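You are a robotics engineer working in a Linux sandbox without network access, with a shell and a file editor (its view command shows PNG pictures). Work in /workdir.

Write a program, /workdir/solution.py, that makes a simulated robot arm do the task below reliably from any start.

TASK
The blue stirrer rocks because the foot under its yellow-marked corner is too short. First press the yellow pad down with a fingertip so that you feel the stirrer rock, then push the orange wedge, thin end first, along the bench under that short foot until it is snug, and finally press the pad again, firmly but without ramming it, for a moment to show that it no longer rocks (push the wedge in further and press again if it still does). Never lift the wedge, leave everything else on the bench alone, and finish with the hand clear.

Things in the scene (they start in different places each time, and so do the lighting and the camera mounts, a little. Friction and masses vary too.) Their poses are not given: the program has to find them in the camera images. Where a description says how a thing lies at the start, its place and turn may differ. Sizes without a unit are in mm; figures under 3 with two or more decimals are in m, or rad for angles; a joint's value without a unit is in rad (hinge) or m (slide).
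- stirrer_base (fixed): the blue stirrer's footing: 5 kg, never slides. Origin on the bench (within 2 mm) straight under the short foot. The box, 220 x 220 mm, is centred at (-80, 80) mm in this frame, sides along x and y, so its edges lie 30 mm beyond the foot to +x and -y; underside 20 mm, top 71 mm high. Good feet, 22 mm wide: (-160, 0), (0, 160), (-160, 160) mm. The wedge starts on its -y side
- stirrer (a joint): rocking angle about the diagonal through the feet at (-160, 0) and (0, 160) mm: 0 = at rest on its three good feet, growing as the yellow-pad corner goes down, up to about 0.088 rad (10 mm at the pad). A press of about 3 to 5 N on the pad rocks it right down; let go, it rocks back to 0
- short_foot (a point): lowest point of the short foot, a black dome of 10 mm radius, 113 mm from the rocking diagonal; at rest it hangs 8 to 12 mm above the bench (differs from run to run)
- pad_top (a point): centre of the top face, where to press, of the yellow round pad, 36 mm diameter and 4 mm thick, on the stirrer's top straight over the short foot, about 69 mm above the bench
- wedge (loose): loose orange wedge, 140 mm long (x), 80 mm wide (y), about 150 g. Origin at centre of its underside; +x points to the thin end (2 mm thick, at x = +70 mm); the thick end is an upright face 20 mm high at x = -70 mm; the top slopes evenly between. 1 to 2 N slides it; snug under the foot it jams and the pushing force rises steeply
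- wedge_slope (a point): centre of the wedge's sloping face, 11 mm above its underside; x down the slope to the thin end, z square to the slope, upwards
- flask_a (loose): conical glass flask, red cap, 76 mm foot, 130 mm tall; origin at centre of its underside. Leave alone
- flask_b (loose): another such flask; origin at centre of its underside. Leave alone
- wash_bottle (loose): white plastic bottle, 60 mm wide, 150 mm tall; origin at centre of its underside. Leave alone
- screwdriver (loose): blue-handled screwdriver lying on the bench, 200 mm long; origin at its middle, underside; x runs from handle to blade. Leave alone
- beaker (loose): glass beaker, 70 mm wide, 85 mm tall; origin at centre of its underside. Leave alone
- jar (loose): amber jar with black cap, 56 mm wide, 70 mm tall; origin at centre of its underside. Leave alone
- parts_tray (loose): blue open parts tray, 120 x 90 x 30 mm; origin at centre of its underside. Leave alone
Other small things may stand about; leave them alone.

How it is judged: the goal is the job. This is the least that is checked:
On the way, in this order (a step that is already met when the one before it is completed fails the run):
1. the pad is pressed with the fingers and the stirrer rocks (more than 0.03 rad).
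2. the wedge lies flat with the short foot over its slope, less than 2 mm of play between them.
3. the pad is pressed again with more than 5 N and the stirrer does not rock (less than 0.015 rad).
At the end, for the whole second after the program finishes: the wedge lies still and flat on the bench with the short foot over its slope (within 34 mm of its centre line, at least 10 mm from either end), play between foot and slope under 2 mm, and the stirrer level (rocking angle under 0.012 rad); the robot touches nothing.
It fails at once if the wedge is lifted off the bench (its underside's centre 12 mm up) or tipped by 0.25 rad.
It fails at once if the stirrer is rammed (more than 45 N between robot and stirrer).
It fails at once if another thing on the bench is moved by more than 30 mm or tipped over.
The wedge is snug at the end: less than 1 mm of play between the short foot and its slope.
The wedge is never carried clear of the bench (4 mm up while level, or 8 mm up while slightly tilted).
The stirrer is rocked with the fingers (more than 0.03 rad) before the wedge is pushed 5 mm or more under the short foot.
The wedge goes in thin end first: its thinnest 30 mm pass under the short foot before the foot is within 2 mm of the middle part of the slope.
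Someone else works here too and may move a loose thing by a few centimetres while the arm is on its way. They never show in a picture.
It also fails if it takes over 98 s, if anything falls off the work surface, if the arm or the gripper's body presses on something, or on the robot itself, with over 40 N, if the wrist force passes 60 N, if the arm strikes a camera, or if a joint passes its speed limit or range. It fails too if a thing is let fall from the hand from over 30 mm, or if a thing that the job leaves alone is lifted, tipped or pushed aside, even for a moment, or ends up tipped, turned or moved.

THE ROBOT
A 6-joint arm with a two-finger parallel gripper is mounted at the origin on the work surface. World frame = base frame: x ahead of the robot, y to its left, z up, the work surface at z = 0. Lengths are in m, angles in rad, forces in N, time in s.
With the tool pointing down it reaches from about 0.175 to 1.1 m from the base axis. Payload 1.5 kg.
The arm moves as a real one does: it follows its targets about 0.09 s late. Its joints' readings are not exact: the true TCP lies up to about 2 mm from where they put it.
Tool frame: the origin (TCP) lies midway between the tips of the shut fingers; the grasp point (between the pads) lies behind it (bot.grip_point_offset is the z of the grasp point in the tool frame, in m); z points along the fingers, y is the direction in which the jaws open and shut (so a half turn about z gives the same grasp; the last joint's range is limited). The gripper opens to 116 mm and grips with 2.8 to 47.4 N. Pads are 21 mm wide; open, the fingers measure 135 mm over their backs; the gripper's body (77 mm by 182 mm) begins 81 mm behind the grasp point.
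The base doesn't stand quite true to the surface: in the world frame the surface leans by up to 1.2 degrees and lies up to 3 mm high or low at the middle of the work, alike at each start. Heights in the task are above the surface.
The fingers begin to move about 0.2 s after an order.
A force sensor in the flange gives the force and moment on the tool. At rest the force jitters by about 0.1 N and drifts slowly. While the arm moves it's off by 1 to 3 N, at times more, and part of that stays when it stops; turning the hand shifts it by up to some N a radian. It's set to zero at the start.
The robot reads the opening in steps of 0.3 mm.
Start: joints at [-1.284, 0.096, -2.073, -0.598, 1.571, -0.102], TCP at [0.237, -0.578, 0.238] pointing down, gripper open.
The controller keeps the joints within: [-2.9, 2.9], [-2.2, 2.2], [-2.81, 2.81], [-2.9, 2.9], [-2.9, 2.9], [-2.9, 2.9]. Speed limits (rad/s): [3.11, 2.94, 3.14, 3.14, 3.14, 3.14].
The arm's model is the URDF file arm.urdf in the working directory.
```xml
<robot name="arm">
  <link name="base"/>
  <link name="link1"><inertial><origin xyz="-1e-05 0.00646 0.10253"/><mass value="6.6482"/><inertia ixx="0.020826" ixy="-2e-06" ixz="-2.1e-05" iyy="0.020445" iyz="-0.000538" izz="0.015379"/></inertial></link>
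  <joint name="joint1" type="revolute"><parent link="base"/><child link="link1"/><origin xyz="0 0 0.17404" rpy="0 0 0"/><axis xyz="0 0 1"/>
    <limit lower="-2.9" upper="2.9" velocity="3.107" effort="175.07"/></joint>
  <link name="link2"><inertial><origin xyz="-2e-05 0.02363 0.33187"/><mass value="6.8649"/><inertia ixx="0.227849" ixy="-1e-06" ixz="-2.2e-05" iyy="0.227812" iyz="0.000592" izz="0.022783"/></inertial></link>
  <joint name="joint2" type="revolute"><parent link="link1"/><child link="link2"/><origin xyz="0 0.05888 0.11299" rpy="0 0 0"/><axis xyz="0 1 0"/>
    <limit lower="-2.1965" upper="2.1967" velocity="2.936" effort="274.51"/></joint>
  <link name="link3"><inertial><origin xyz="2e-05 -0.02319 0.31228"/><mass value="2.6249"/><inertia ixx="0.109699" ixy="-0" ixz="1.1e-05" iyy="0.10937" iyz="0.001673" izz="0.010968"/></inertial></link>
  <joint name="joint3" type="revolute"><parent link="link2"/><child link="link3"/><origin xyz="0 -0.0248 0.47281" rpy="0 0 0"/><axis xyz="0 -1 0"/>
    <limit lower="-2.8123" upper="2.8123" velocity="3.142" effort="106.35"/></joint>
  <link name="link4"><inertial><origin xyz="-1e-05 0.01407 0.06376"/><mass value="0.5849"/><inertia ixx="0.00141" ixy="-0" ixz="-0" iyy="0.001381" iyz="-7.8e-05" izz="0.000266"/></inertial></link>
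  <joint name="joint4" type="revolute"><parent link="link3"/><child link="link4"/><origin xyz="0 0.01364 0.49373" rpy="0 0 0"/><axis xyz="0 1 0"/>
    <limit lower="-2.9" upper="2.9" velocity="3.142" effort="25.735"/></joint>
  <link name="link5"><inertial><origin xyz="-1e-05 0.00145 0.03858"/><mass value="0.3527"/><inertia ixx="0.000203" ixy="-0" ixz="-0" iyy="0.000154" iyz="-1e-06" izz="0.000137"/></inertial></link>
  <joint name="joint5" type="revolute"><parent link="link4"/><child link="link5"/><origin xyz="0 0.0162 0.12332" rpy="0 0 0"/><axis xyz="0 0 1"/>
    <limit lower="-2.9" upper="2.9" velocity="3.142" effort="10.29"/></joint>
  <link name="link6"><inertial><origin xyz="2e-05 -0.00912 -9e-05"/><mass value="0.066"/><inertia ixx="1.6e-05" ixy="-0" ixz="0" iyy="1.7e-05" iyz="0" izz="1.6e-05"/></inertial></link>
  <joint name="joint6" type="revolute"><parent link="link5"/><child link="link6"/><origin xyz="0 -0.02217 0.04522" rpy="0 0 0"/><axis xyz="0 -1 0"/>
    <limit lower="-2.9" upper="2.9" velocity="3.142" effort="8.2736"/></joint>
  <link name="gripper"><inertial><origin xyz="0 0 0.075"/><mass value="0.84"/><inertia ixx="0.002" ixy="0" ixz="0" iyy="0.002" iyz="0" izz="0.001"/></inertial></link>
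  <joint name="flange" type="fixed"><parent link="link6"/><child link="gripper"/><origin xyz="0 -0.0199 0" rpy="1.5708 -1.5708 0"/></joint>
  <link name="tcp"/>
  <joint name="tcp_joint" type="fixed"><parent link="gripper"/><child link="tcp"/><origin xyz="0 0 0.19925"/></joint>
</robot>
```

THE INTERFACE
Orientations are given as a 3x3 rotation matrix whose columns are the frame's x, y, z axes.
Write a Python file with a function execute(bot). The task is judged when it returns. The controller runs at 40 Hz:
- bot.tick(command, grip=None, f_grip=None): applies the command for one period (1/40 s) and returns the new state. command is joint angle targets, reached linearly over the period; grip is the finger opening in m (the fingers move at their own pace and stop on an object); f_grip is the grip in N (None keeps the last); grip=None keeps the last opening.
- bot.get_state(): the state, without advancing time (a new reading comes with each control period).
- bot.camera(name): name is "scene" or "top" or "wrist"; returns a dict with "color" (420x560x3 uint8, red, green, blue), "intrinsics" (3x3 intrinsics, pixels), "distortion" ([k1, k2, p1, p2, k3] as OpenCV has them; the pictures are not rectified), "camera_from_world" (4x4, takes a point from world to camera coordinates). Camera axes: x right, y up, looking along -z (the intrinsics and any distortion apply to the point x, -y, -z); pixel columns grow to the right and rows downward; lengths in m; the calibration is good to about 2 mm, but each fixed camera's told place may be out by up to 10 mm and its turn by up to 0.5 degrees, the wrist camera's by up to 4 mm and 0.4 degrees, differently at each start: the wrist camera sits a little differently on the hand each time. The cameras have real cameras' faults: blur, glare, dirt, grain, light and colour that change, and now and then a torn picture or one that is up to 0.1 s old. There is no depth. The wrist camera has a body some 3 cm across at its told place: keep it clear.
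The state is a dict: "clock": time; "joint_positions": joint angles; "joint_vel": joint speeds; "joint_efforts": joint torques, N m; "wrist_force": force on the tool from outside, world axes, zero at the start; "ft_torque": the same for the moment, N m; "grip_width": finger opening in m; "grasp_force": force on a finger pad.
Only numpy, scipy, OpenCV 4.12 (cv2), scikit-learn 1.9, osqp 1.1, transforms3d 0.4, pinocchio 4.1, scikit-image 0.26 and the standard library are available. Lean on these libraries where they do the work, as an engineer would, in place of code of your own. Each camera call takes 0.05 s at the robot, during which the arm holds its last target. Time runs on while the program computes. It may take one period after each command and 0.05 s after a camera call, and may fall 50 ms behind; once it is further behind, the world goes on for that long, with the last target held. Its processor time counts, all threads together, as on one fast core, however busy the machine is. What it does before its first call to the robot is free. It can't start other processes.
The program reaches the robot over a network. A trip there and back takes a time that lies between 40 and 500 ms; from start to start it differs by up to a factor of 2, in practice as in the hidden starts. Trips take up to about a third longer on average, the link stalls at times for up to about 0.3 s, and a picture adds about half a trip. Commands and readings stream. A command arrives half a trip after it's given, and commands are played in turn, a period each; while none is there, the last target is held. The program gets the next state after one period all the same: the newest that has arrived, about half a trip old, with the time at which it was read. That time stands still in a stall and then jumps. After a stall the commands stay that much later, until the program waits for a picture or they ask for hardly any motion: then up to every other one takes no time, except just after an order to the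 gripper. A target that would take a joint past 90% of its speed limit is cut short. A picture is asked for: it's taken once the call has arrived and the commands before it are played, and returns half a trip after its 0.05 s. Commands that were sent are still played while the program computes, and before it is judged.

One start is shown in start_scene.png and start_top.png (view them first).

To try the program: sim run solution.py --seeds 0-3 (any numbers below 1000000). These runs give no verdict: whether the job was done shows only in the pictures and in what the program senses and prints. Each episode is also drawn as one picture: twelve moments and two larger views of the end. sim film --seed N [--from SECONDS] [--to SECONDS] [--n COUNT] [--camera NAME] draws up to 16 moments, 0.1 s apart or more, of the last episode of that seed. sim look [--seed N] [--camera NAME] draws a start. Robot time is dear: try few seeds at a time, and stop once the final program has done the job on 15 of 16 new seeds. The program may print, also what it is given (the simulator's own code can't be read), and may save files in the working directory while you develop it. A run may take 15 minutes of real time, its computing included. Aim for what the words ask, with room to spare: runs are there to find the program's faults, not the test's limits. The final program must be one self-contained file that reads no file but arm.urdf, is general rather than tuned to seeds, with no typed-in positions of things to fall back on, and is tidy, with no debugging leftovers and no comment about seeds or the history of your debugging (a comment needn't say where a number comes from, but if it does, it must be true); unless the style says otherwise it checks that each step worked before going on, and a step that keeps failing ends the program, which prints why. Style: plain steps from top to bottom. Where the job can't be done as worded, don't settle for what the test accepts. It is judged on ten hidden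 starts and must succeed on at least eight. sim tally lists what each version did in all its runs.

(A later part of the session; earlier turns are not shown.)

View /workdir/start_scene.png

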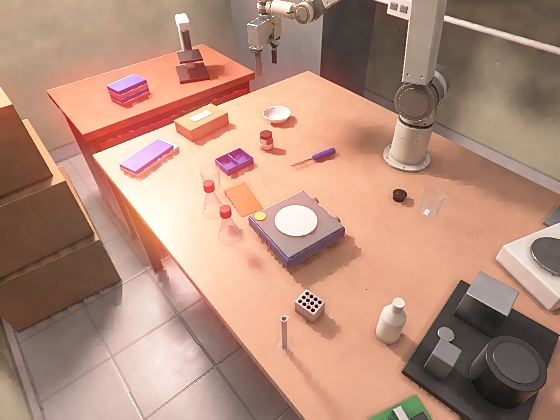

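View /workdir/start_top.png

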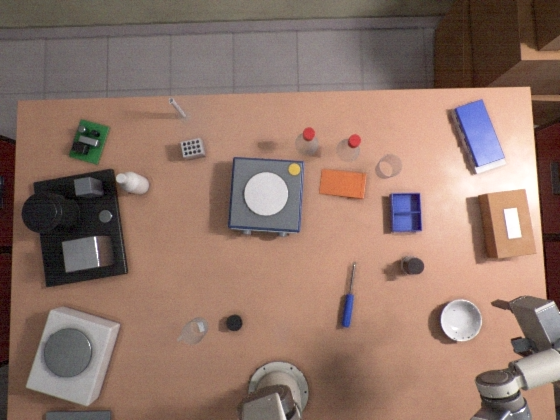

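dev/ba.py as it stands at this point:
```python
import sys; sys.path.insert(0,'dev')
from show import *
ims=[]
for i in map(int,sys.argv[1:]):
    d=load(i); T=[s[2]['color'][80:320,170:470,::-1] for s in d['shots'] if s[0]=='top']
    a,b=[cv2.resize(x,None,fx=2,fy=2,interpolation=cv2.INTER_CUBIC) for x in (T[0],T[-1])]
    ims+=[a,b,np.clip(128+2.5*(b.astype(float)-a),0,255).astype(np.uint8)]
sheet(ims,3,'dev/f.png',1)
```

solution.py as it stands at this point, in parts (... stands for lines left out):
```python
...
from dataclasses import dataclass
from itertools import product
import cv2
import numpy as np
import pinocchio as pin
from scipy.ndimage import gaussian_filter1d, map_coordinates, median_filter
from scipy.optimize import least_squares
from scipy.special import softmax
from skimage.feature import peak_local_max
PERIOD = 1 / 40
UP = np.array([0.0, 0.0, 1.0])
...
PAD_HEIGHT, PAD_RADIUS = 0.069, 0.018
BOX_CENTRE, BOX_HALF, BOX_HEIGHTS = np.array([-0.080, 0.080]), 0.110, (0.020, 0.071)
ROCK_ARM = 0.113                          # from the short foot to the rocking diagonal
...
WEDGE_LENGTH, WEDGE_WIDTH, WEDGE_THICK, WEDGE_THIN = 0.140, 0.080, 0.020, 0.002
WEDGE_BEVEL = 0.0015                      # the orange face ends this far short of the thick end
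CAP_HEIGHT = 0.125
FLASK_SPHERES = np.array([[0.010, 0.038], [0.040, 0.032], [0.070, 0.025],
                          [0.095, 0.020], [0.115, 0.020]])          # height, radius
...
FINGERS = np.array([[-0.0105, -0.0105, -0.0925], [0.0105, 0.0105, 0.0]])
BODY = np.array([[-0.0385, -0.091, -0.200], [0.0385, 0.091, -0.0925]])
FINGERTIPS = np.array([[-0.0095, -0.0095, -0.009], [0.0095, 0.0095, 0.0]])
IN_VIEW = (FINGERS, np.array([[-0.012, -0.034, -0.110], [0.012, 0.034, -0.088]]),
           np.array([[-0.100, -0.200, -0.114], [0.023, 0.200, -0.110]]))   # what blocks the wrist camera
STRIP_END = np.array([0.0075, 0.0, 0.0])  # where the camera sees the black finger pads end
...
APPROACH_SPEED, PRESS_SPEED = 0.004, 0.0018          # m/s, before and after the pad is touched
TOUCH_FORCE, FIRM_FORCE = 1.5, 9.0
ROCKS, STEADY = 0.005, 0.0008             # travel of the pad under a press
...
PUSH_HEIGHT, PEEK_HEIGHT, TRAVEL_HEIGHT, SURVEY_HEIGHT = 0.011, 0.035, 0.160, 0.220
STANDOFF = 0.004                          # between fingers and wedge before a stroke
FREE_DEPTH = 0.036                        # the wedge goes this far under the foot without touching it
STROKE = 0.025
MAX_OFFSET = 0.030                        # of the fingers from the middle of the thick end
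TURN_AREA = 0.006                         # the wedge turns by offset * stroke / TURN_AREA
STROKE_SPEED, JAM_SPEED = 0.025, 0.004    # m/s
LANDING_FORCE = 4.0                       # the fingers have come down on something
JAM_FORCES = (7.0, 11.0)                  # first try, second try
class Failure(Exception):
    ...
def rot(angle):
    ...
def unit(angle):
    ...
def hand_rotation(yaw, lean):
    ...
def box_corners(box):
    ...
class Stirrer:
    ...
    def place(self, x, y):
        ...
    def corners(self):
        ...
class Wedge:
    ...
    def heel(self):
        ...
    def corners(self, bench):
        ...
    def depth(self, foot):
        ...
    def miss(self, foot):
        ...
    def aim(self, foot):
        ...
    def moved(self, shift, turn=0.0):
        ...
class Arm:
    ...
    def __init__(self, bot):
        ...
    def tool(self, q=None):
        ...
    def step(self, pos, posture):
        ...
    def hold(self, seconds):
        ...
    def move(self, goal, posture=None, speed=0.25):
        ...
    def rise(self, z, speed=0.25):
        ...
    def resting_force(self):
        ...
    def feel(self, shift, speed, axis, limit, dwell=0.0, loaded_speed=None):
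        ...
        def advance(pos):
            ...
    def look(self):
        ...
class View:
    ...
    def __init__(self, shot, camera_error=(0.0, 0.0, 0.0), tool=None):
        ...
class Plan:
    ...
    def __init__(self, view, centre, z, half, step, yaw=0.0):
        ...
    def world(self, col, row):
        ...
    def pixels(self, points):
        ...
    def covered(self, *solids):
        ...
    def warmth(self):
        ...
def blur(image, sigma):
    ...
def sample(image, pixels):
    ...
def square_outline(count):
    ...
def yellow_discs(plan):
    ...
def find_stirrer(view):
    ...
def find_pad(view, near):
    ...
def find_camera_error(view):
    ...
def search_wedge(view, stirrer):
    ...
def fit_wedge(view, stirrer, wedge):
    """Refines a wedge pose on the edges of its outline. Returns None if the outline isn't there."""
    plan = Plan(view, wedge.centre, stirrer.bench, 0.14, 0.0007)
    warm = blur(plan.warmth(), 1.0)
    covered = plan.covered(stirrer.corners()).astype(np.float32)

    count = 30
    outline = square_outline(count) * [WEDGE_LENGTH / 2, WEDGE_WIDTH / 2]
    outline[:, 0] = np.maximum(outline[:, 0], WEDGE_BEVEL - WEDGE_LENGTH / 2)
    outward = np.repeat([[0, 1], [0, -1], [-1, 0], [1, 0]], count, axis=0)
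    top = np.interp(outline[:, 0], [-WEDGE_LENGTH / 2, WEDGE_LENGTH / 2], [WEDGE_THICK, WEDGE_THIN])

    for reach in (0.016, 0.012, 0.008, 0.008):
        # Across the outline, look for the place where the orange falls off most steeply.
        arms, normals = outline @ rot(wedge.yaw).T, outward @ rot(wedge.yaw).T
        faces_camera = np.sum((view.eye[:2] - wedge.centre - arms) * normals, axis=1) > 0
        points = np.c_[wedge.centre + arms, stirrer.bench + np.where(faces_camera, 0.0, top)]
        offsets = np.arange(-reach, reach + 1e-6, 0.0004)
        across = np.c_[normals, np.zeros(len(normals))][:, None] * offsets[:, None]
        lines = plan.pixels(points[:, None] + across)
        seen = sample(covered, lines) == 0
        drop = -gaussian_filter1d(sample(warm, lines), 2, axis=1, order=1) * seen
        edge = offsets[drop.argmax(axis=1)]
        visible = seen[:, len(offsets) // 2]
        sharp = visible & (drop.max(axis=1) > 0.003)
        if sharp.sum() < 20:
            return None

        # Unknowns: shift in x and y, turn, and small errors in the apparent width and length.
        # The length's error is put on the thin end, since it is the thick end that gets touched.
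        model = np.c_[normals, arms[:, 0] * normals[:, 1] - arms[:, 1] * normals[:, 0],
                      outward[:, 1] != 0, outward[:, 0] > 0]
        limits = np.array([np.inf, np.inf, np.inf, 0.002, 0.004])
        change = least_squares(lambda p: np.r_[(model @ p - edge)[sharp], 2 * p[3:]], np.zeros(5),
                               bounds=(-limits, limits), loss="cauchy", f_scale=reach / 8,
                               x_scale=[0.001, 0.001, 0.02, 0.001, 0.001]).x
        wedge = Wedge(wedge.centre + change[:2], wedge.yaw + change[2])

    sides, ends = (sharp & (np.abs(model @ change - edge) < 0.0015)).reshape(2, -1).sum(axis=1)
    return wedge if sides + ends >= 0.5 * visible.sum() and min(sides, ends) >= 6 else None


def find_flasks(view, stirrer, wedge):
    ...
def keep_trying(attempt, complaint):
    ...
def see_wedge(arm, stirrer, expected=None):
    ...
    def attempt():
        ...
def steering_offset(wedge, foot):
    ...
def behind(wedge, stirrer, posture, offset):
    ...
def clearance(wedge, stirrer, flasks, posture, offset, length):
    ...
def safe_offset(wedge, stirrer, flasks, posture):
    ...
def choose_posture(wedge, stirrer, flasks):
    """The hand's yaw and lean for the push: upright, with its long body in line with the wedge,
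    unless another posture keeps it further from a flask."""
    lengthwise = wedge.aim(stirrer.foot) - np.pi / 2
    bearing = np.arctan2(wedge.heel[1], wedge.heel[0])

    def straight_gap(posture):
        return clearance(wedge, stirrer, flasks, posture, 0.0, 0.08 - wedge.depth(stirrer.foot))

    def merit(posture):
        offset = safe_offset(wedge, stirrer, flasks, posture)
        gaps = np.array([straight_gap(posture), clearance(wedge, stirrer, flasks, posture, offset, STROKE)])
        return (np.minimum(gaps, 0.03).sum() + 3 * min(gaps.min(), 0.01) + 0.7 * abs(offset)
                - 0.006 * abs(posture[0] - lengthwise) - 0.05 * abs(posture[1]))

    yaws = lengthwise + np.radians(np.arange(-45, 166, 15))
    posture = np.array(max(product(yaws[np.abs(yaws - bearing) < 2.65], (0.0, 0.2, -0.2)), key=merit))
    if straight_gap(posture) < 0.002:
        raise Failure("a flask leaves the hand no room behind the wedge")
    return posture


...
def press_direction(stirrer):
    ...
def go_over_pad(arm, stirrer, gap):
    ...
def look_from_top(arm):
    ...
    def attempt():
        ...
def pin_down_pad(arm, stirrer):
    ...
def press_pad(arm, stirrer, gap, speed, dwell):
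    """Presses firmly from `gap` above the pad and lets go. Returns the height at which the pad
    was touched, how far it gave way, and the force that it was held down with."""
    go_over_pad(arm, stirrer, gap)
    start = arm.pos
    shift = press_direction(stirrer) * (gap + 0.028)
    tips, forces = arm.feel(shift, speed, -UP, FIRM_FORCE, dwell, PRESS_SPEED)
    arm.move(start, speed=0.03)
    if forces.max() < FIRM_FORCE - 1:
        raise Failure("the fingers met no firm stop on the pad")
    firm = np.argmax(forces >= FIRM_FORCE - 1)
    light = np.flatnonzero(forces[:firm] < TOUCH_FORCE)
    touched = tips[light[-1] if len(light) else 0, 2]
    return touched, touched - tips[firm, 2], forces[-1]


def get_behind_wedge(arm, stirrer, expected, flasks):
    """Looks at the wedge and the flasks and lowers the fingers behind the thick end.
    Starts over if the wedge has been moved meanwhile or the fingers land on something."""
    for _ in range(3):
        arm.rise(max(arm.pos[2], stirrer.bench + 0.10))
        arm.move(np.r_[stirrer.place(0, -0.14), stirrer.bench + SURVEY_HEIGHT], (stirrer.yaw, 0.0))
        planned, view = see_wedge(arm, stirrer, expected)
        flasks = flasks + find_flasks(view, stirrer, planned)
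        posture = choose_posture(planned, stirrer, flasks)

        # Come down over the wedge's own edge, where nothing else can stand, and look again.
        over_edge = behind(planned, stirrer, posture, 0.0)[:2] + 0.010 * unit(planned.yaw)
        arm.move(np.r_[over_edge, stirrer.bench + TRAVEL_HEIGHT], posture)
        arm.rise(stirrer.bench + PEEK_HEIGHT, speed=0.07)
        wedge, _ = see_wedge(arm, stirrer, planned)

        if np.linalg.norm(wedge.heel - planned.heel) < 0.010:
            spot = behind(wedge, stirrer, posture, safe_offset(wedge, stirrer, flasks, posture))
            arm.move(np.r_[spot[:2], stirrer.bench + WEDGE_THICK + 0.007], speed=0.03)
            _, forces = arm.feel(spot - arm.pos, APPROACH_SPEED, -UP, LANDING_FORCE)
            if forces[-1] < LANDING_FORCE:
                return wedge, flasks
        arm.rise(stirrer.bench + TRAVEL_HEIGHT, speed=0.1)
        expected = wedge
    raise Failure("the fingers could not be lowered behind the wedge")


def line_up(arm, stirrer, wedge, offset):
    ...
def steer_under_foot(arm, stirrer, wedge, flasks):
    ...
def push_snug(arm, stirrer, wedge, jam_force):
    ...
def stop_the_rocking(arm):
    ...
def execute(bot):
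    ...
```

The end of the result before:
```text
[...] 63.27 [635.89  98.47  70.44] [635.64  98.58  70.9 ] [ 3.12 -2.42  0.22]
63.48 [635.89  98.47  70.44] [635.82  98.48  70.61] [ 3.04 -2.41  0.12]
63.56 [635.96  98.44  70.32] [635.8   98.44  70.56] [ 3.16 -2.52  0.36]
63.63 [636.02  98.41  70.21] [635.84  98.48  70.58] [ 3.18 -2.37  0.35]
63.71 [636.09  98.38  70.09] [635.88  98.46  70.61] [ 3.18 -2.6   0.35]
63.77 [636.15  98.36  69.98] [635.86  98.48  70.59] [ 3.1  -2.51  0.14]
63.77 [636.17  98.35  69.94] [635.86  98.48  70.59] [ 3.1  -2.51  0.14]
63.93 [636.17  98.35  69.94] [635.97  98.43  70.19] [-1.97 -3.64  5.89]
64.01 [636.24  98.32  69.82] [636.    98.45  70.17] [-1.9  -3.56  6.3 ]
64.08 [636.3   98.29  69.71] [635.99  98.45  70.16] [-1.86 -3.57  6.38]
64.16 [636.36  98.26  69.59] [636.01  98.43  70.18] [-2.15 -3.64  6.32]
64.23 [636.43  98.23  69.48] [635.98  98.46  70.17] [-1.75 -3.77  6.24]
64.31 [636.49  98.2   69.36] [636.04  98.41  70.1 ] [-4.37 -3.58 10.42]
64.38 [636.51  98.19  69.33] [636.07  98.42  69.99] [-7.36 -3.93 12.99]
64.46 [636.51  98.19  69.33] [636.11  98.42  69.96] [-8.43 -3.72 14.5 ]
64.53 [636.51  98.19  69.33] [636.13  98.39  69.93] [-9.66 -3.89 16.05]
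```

```bash
cd /workdir; python3 - <<'E'
s=open('solution.py').read()
def rep(a,b):
    global s
    assert s.count(a)==1,a
    s=s.replace(a,b)
rep('drop.max(axis=1) > 0.003','drop.max(axis=1) > 0.005')
rep('sides + ends >= 0.5 * visible.sum()','sides + ends >= 0.66 * visible.sum()')
rep('''    light = np.flatnonzero(forces[:firm] < TOUCH_FORCE)
    touched = tips[light[-1] if len(light) else 0, 2]
''','''    last_free = max(np.flatnonzero(forces[:firm] < TOUCH_FORCE), default=0)
    touched = tips[last_free:last_free + 2, 2].mean()
''')
rep('''        flasks = flasks + find_flasks(view, stirrer, planned)
''','''        flasks = flasks + [new for new in find_flasks(view, stirrer, planned)
                           if all(np.linalg.norm(new - known) > 0.02 for known in flasks)]
''')
rep('straight_gap(posture) < 0.002','straight_gap(posture) < 0')
open('solution.py','w').write(s)
E
python3 dev/marg.py 0 1 2 3 4 5 6 7 | grep -E 'fit|agree|NONE'
cat solution.py dev/rec.py dev/extra.py > dev/run.py; for s in 120 1000 1001 1002; do sim run dev/run.py --seeds $s; done; python3 dev/show.py -4;  python3 dev/marg.py -4 -3 -2 -1; python3 dev/ba.py -4 -3 -2 -1
```

View /workdir/dev/v.png

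View /workdir/dev/f.png

```text
fit 28.9 52 18 77 [-0.  -0.1] [11.5 23.5] vs guess [ 1. -0.] -0.1 miss -1 depth -18 none/bad/false 0 0 1
fit 32.8 43 15 61 [-0.1 -0.2] [14.5 28.2] vs guess [ 0.9 -0.1] 1.0 miss -1 depth 34 none/bad/false 0 0 1
fit 46.1 38 32 70 [-0.3 -0.3] [14.5 28. ] vs guess [1.2 0.3] -0.1 miss -1 depth 71 none/bad/false 0 0 1
agreement [ 87.5  96.6  96.3  90.9  95.1 100. ]
fit 37.9 45 31 79 [-0.7 -2.4] [18.4 24.2] vs guess [1.5 0.8] 0.5 miss -2 depth 38 none/bad/false 0 0 1
agreement [98.3 96.7 94.5 94.9 97.7 96.2 95.7]
agreement [ 99.2 100.   97.7  96.   95.8  97.1]
fit 32.6 51 27 78 [-0.4 -1.4] [26.2 32.3] vs guess [ 0.8 -0.8] 1.6 miss 0 depth 16 none/bad/false 0 0 1
agreement [ 93.3  99.2  99.2 100.   95.8  97.1  98.6  98.6]
agreement [ 99.2  96.1 100.   94.4 100.   97.1]
NONE None
NONE None
NONE None
agreement [93.3 98.3 98.3]
agreement [95.8 98.1 94.2 96.7 97.2 87.1 81.2]
fit 19.7 59 60 120 [0.9 1.2] [14.6 19.6] vs guess [-0.1  2.6] 0.3 miss 26 depth -81 none/bad/false 0 0 1
fit 42.5 27 23 50 [-0.1  0. ] [17.9 27.3] vs guess [-0.8 -1.8] 0.5 miss 1 depth 35 none/bad/false 0 0 1
agreement [ 99.2 100.   90.4  92.1 100.  100.  100. ]
seed 120: ran (69.32 s, 0.1 s of it while the program computed)
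  peaks (forces smoothed over 0.04 s; joint_speed as a share of its limit): {'wrist_N': 20.39, 'joint_speed': 0.53}
  printed:
    first press: the pad went down 9.6 mm
    wedge -53 mm under the foot, 10 mm off its centre line
    wedge -28 mm under the foot, 4 mm off its centre line
    wedge 21 mm under the foot, -3 mm off its centre line
    wedge 36 mm under the foot, 1 mm off its centre line
    wedge jammed at 8 N, 72 mm under the foot, -4 mm off its centre line
    test press: the pad went down 0.2 mm and was held with 16 N
    done: the stirrer no longer rocks
    dev/rec/1799221738965625713.pkl
seed 120 drawn, picture: /workdir/pics/film_11_120.png
1 run
seed 1000: ran (61.26 s, 0.85 s of it while the program computed)
  peaks (forces smoothed over 0.04 s; joint_speed as a share of its limit): {'wrist_N': 19.21, 'joint_speed': 0.35}
  printed:
    first press: the pad went down 9.7 mm
    wedge -50 mm under the foot, -1 mm off its centre line
    wedge 1 mm under the foot, -3 mm off its centre line
    wedge 36 mm under the foot, -1 mm off its centre line
    wedge jammed at 9 N, 62 mm under the foot, -1 mm off its centre line
    test press: the pad went down 0.2 mm and was held with 16 N
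    done: the stirrer no longer rocks
    dev/rec/1799221836138200136.pkl
seed 1000 drawn, picture: /workdir/pics/film_12_1000.png
1 run
seed 1001: ran (64.72 s, 0.42 s of it while the program computed)
  peaks (forces smoothed over 0.04 s; joint_speed as a share of its limit): {'wrist_N': 24.52, 'joint_speed': 0.5}
  printed:
    first press: the pad went down 9.5 mm
    wedge -24 mm under the foot, -2 mm off its centre line
    wedge 26 mm under the foot, 1 mm off its centre line
    wedge 35 mm under the foot, 1 mm off its centre line
    wedge jammed at 9 N, 75 mm under the foot, -1 mm off its centre line
    test press: the pad went down 0.2 mm and was held with 20 N
    done: the stirrer no longer rocks
    dev/rec/1799221928462719441.pkl
seed 1001 drawn, picture: /workdir/pics/film_13_1001.png
1 run
seed 1002: ran (55.78 s)
  peaks (forces smoothed over 0.04 s; joint_speed as a share of its limit): {'wrist_N': 20.43, 'joint_speed': 0.31}
  printed:
    first press: the pad went down 9.7 mm
    wedge -9 mm under the foot, -0 mm off its centre line
    wedge 37 mm under the foot, 1 mm off its centre line
    wedge jammed at 9 N, 62 mm under the foot, 1 mm off its centre line
    test press: the pad went down 0.2 mm and was held with 16 N
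    done: the stirrer no longer rocks
    dev/rec/1799221998403405956.pkl
seed 1002 drawn, picture: /workdir/pics/film_14_1002.png
1 run
--- -4
top [77] [0.36, 0.31, 0.01, 0.01] [array([188.1, -80.8]), array([  89.1, -266.8])] wedge [  54.3 -134.7]
pad [57] [635.2  30.7]
camera [-2.9  3.5 -0. ] 0.89
press [70.1, 9.6] [633.6  26.5]
caps [0.14, 0.1, 0.08, 0.07] [array([ 263.8, -387. ]), array([  92.8, -249. ])] wedge [  54.3 -135.1]
posture 77.0 0.2 gap 3.1
fit 35.2 48 28 93 [ 0.3 -0.4] [10.2 18.4] vs guess [-0.4 -0.1] -0.7 miss 4 depth -28 none/bad/false 0 0 1
NONE (21, 23, 67, array([-0.1,  0. ]), array([ 5.8, 15.9]))
fit 43.1 27 22 68 [1.4 0. ] [ 5.1 16.7] vs guess [-0.4 -2.3] 0.2 miss 1 depth 36 none/bad/false 3 0 0
press [70.4, 0.2] [633.6  26.5]
agreement [95.  93.2 76.3 81.7 76.4 72.1 80.9]
--- -3
top [67] [0.26, 0.02, 0.02, 0.01] [array([ 167.6, -131. ])] wedge [ -60.9 -130. ]
pad [135] [581.8 -81.2]
camera [-1.6  0.8 -0. ] 0.91
press [68.4, 9.7] [580.  -81.5]
caps [0.32, 0.05, 0.05, 0.05] [array([ 156. , -127.5])] wedge [ -59.9 -129.8]
posture -9.0 0.0 gap 140.8
press [68.7, 0.2] [580.  -81.5]
agreement [ 88.2  94.1  99.1 100.   94.1  78.4]
--- -2
top [65] [0.28, 0.26, 0.16, 0.11] [array([ 211.6, -125.2]), array([220.6, -14.2])] wedge [  -2.7 -115.6]
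pad [140] [527.  -62.8]
camera [ 0.1 -1.5  0. ] 0.87
press [69.5, 9.5] [527.  -61.3]
caps [0.08, 0.08, 0.05, 0.04] [array([ -87.3, -256.7]), array([ 191.7, -124.7])] wedge [  -1.3 -115.4]
posture 31.0 0.0 gap 50.3
press [69.8, 0.2] [527.  -61.3]
agreement [100.  100.   94.9  94.9  93.5 100. ]
--- -1
top [94] [0.36, 0.33, 0.02, 0.02] [array([ 139.8, -176.8]), array([187.8, -44.8])] wedge [ -45.8 -121.4]
pad [116] [566.8 -36.2]
camera [-0.1  1.  -0. ] 0.91
press [68.0, 9.7] [566.2 -37. ]
caps [0.09, 0.04, 0.02, 0.01] [] wedge [ -45.6 -122. ]
posture 6.0 0.0 gap 134.6
fit 31.7 59 23 82 [0.4 1.1] [21.7 28.9] vs guess [ 0.9 -0.1] -0.9 miss -0 depth -9 none/bad/false 0 0 1
press [68.3, 0.2] [566.2 -37. ]
agreement [ 99.2 100.  100.  100.  100. ]
```

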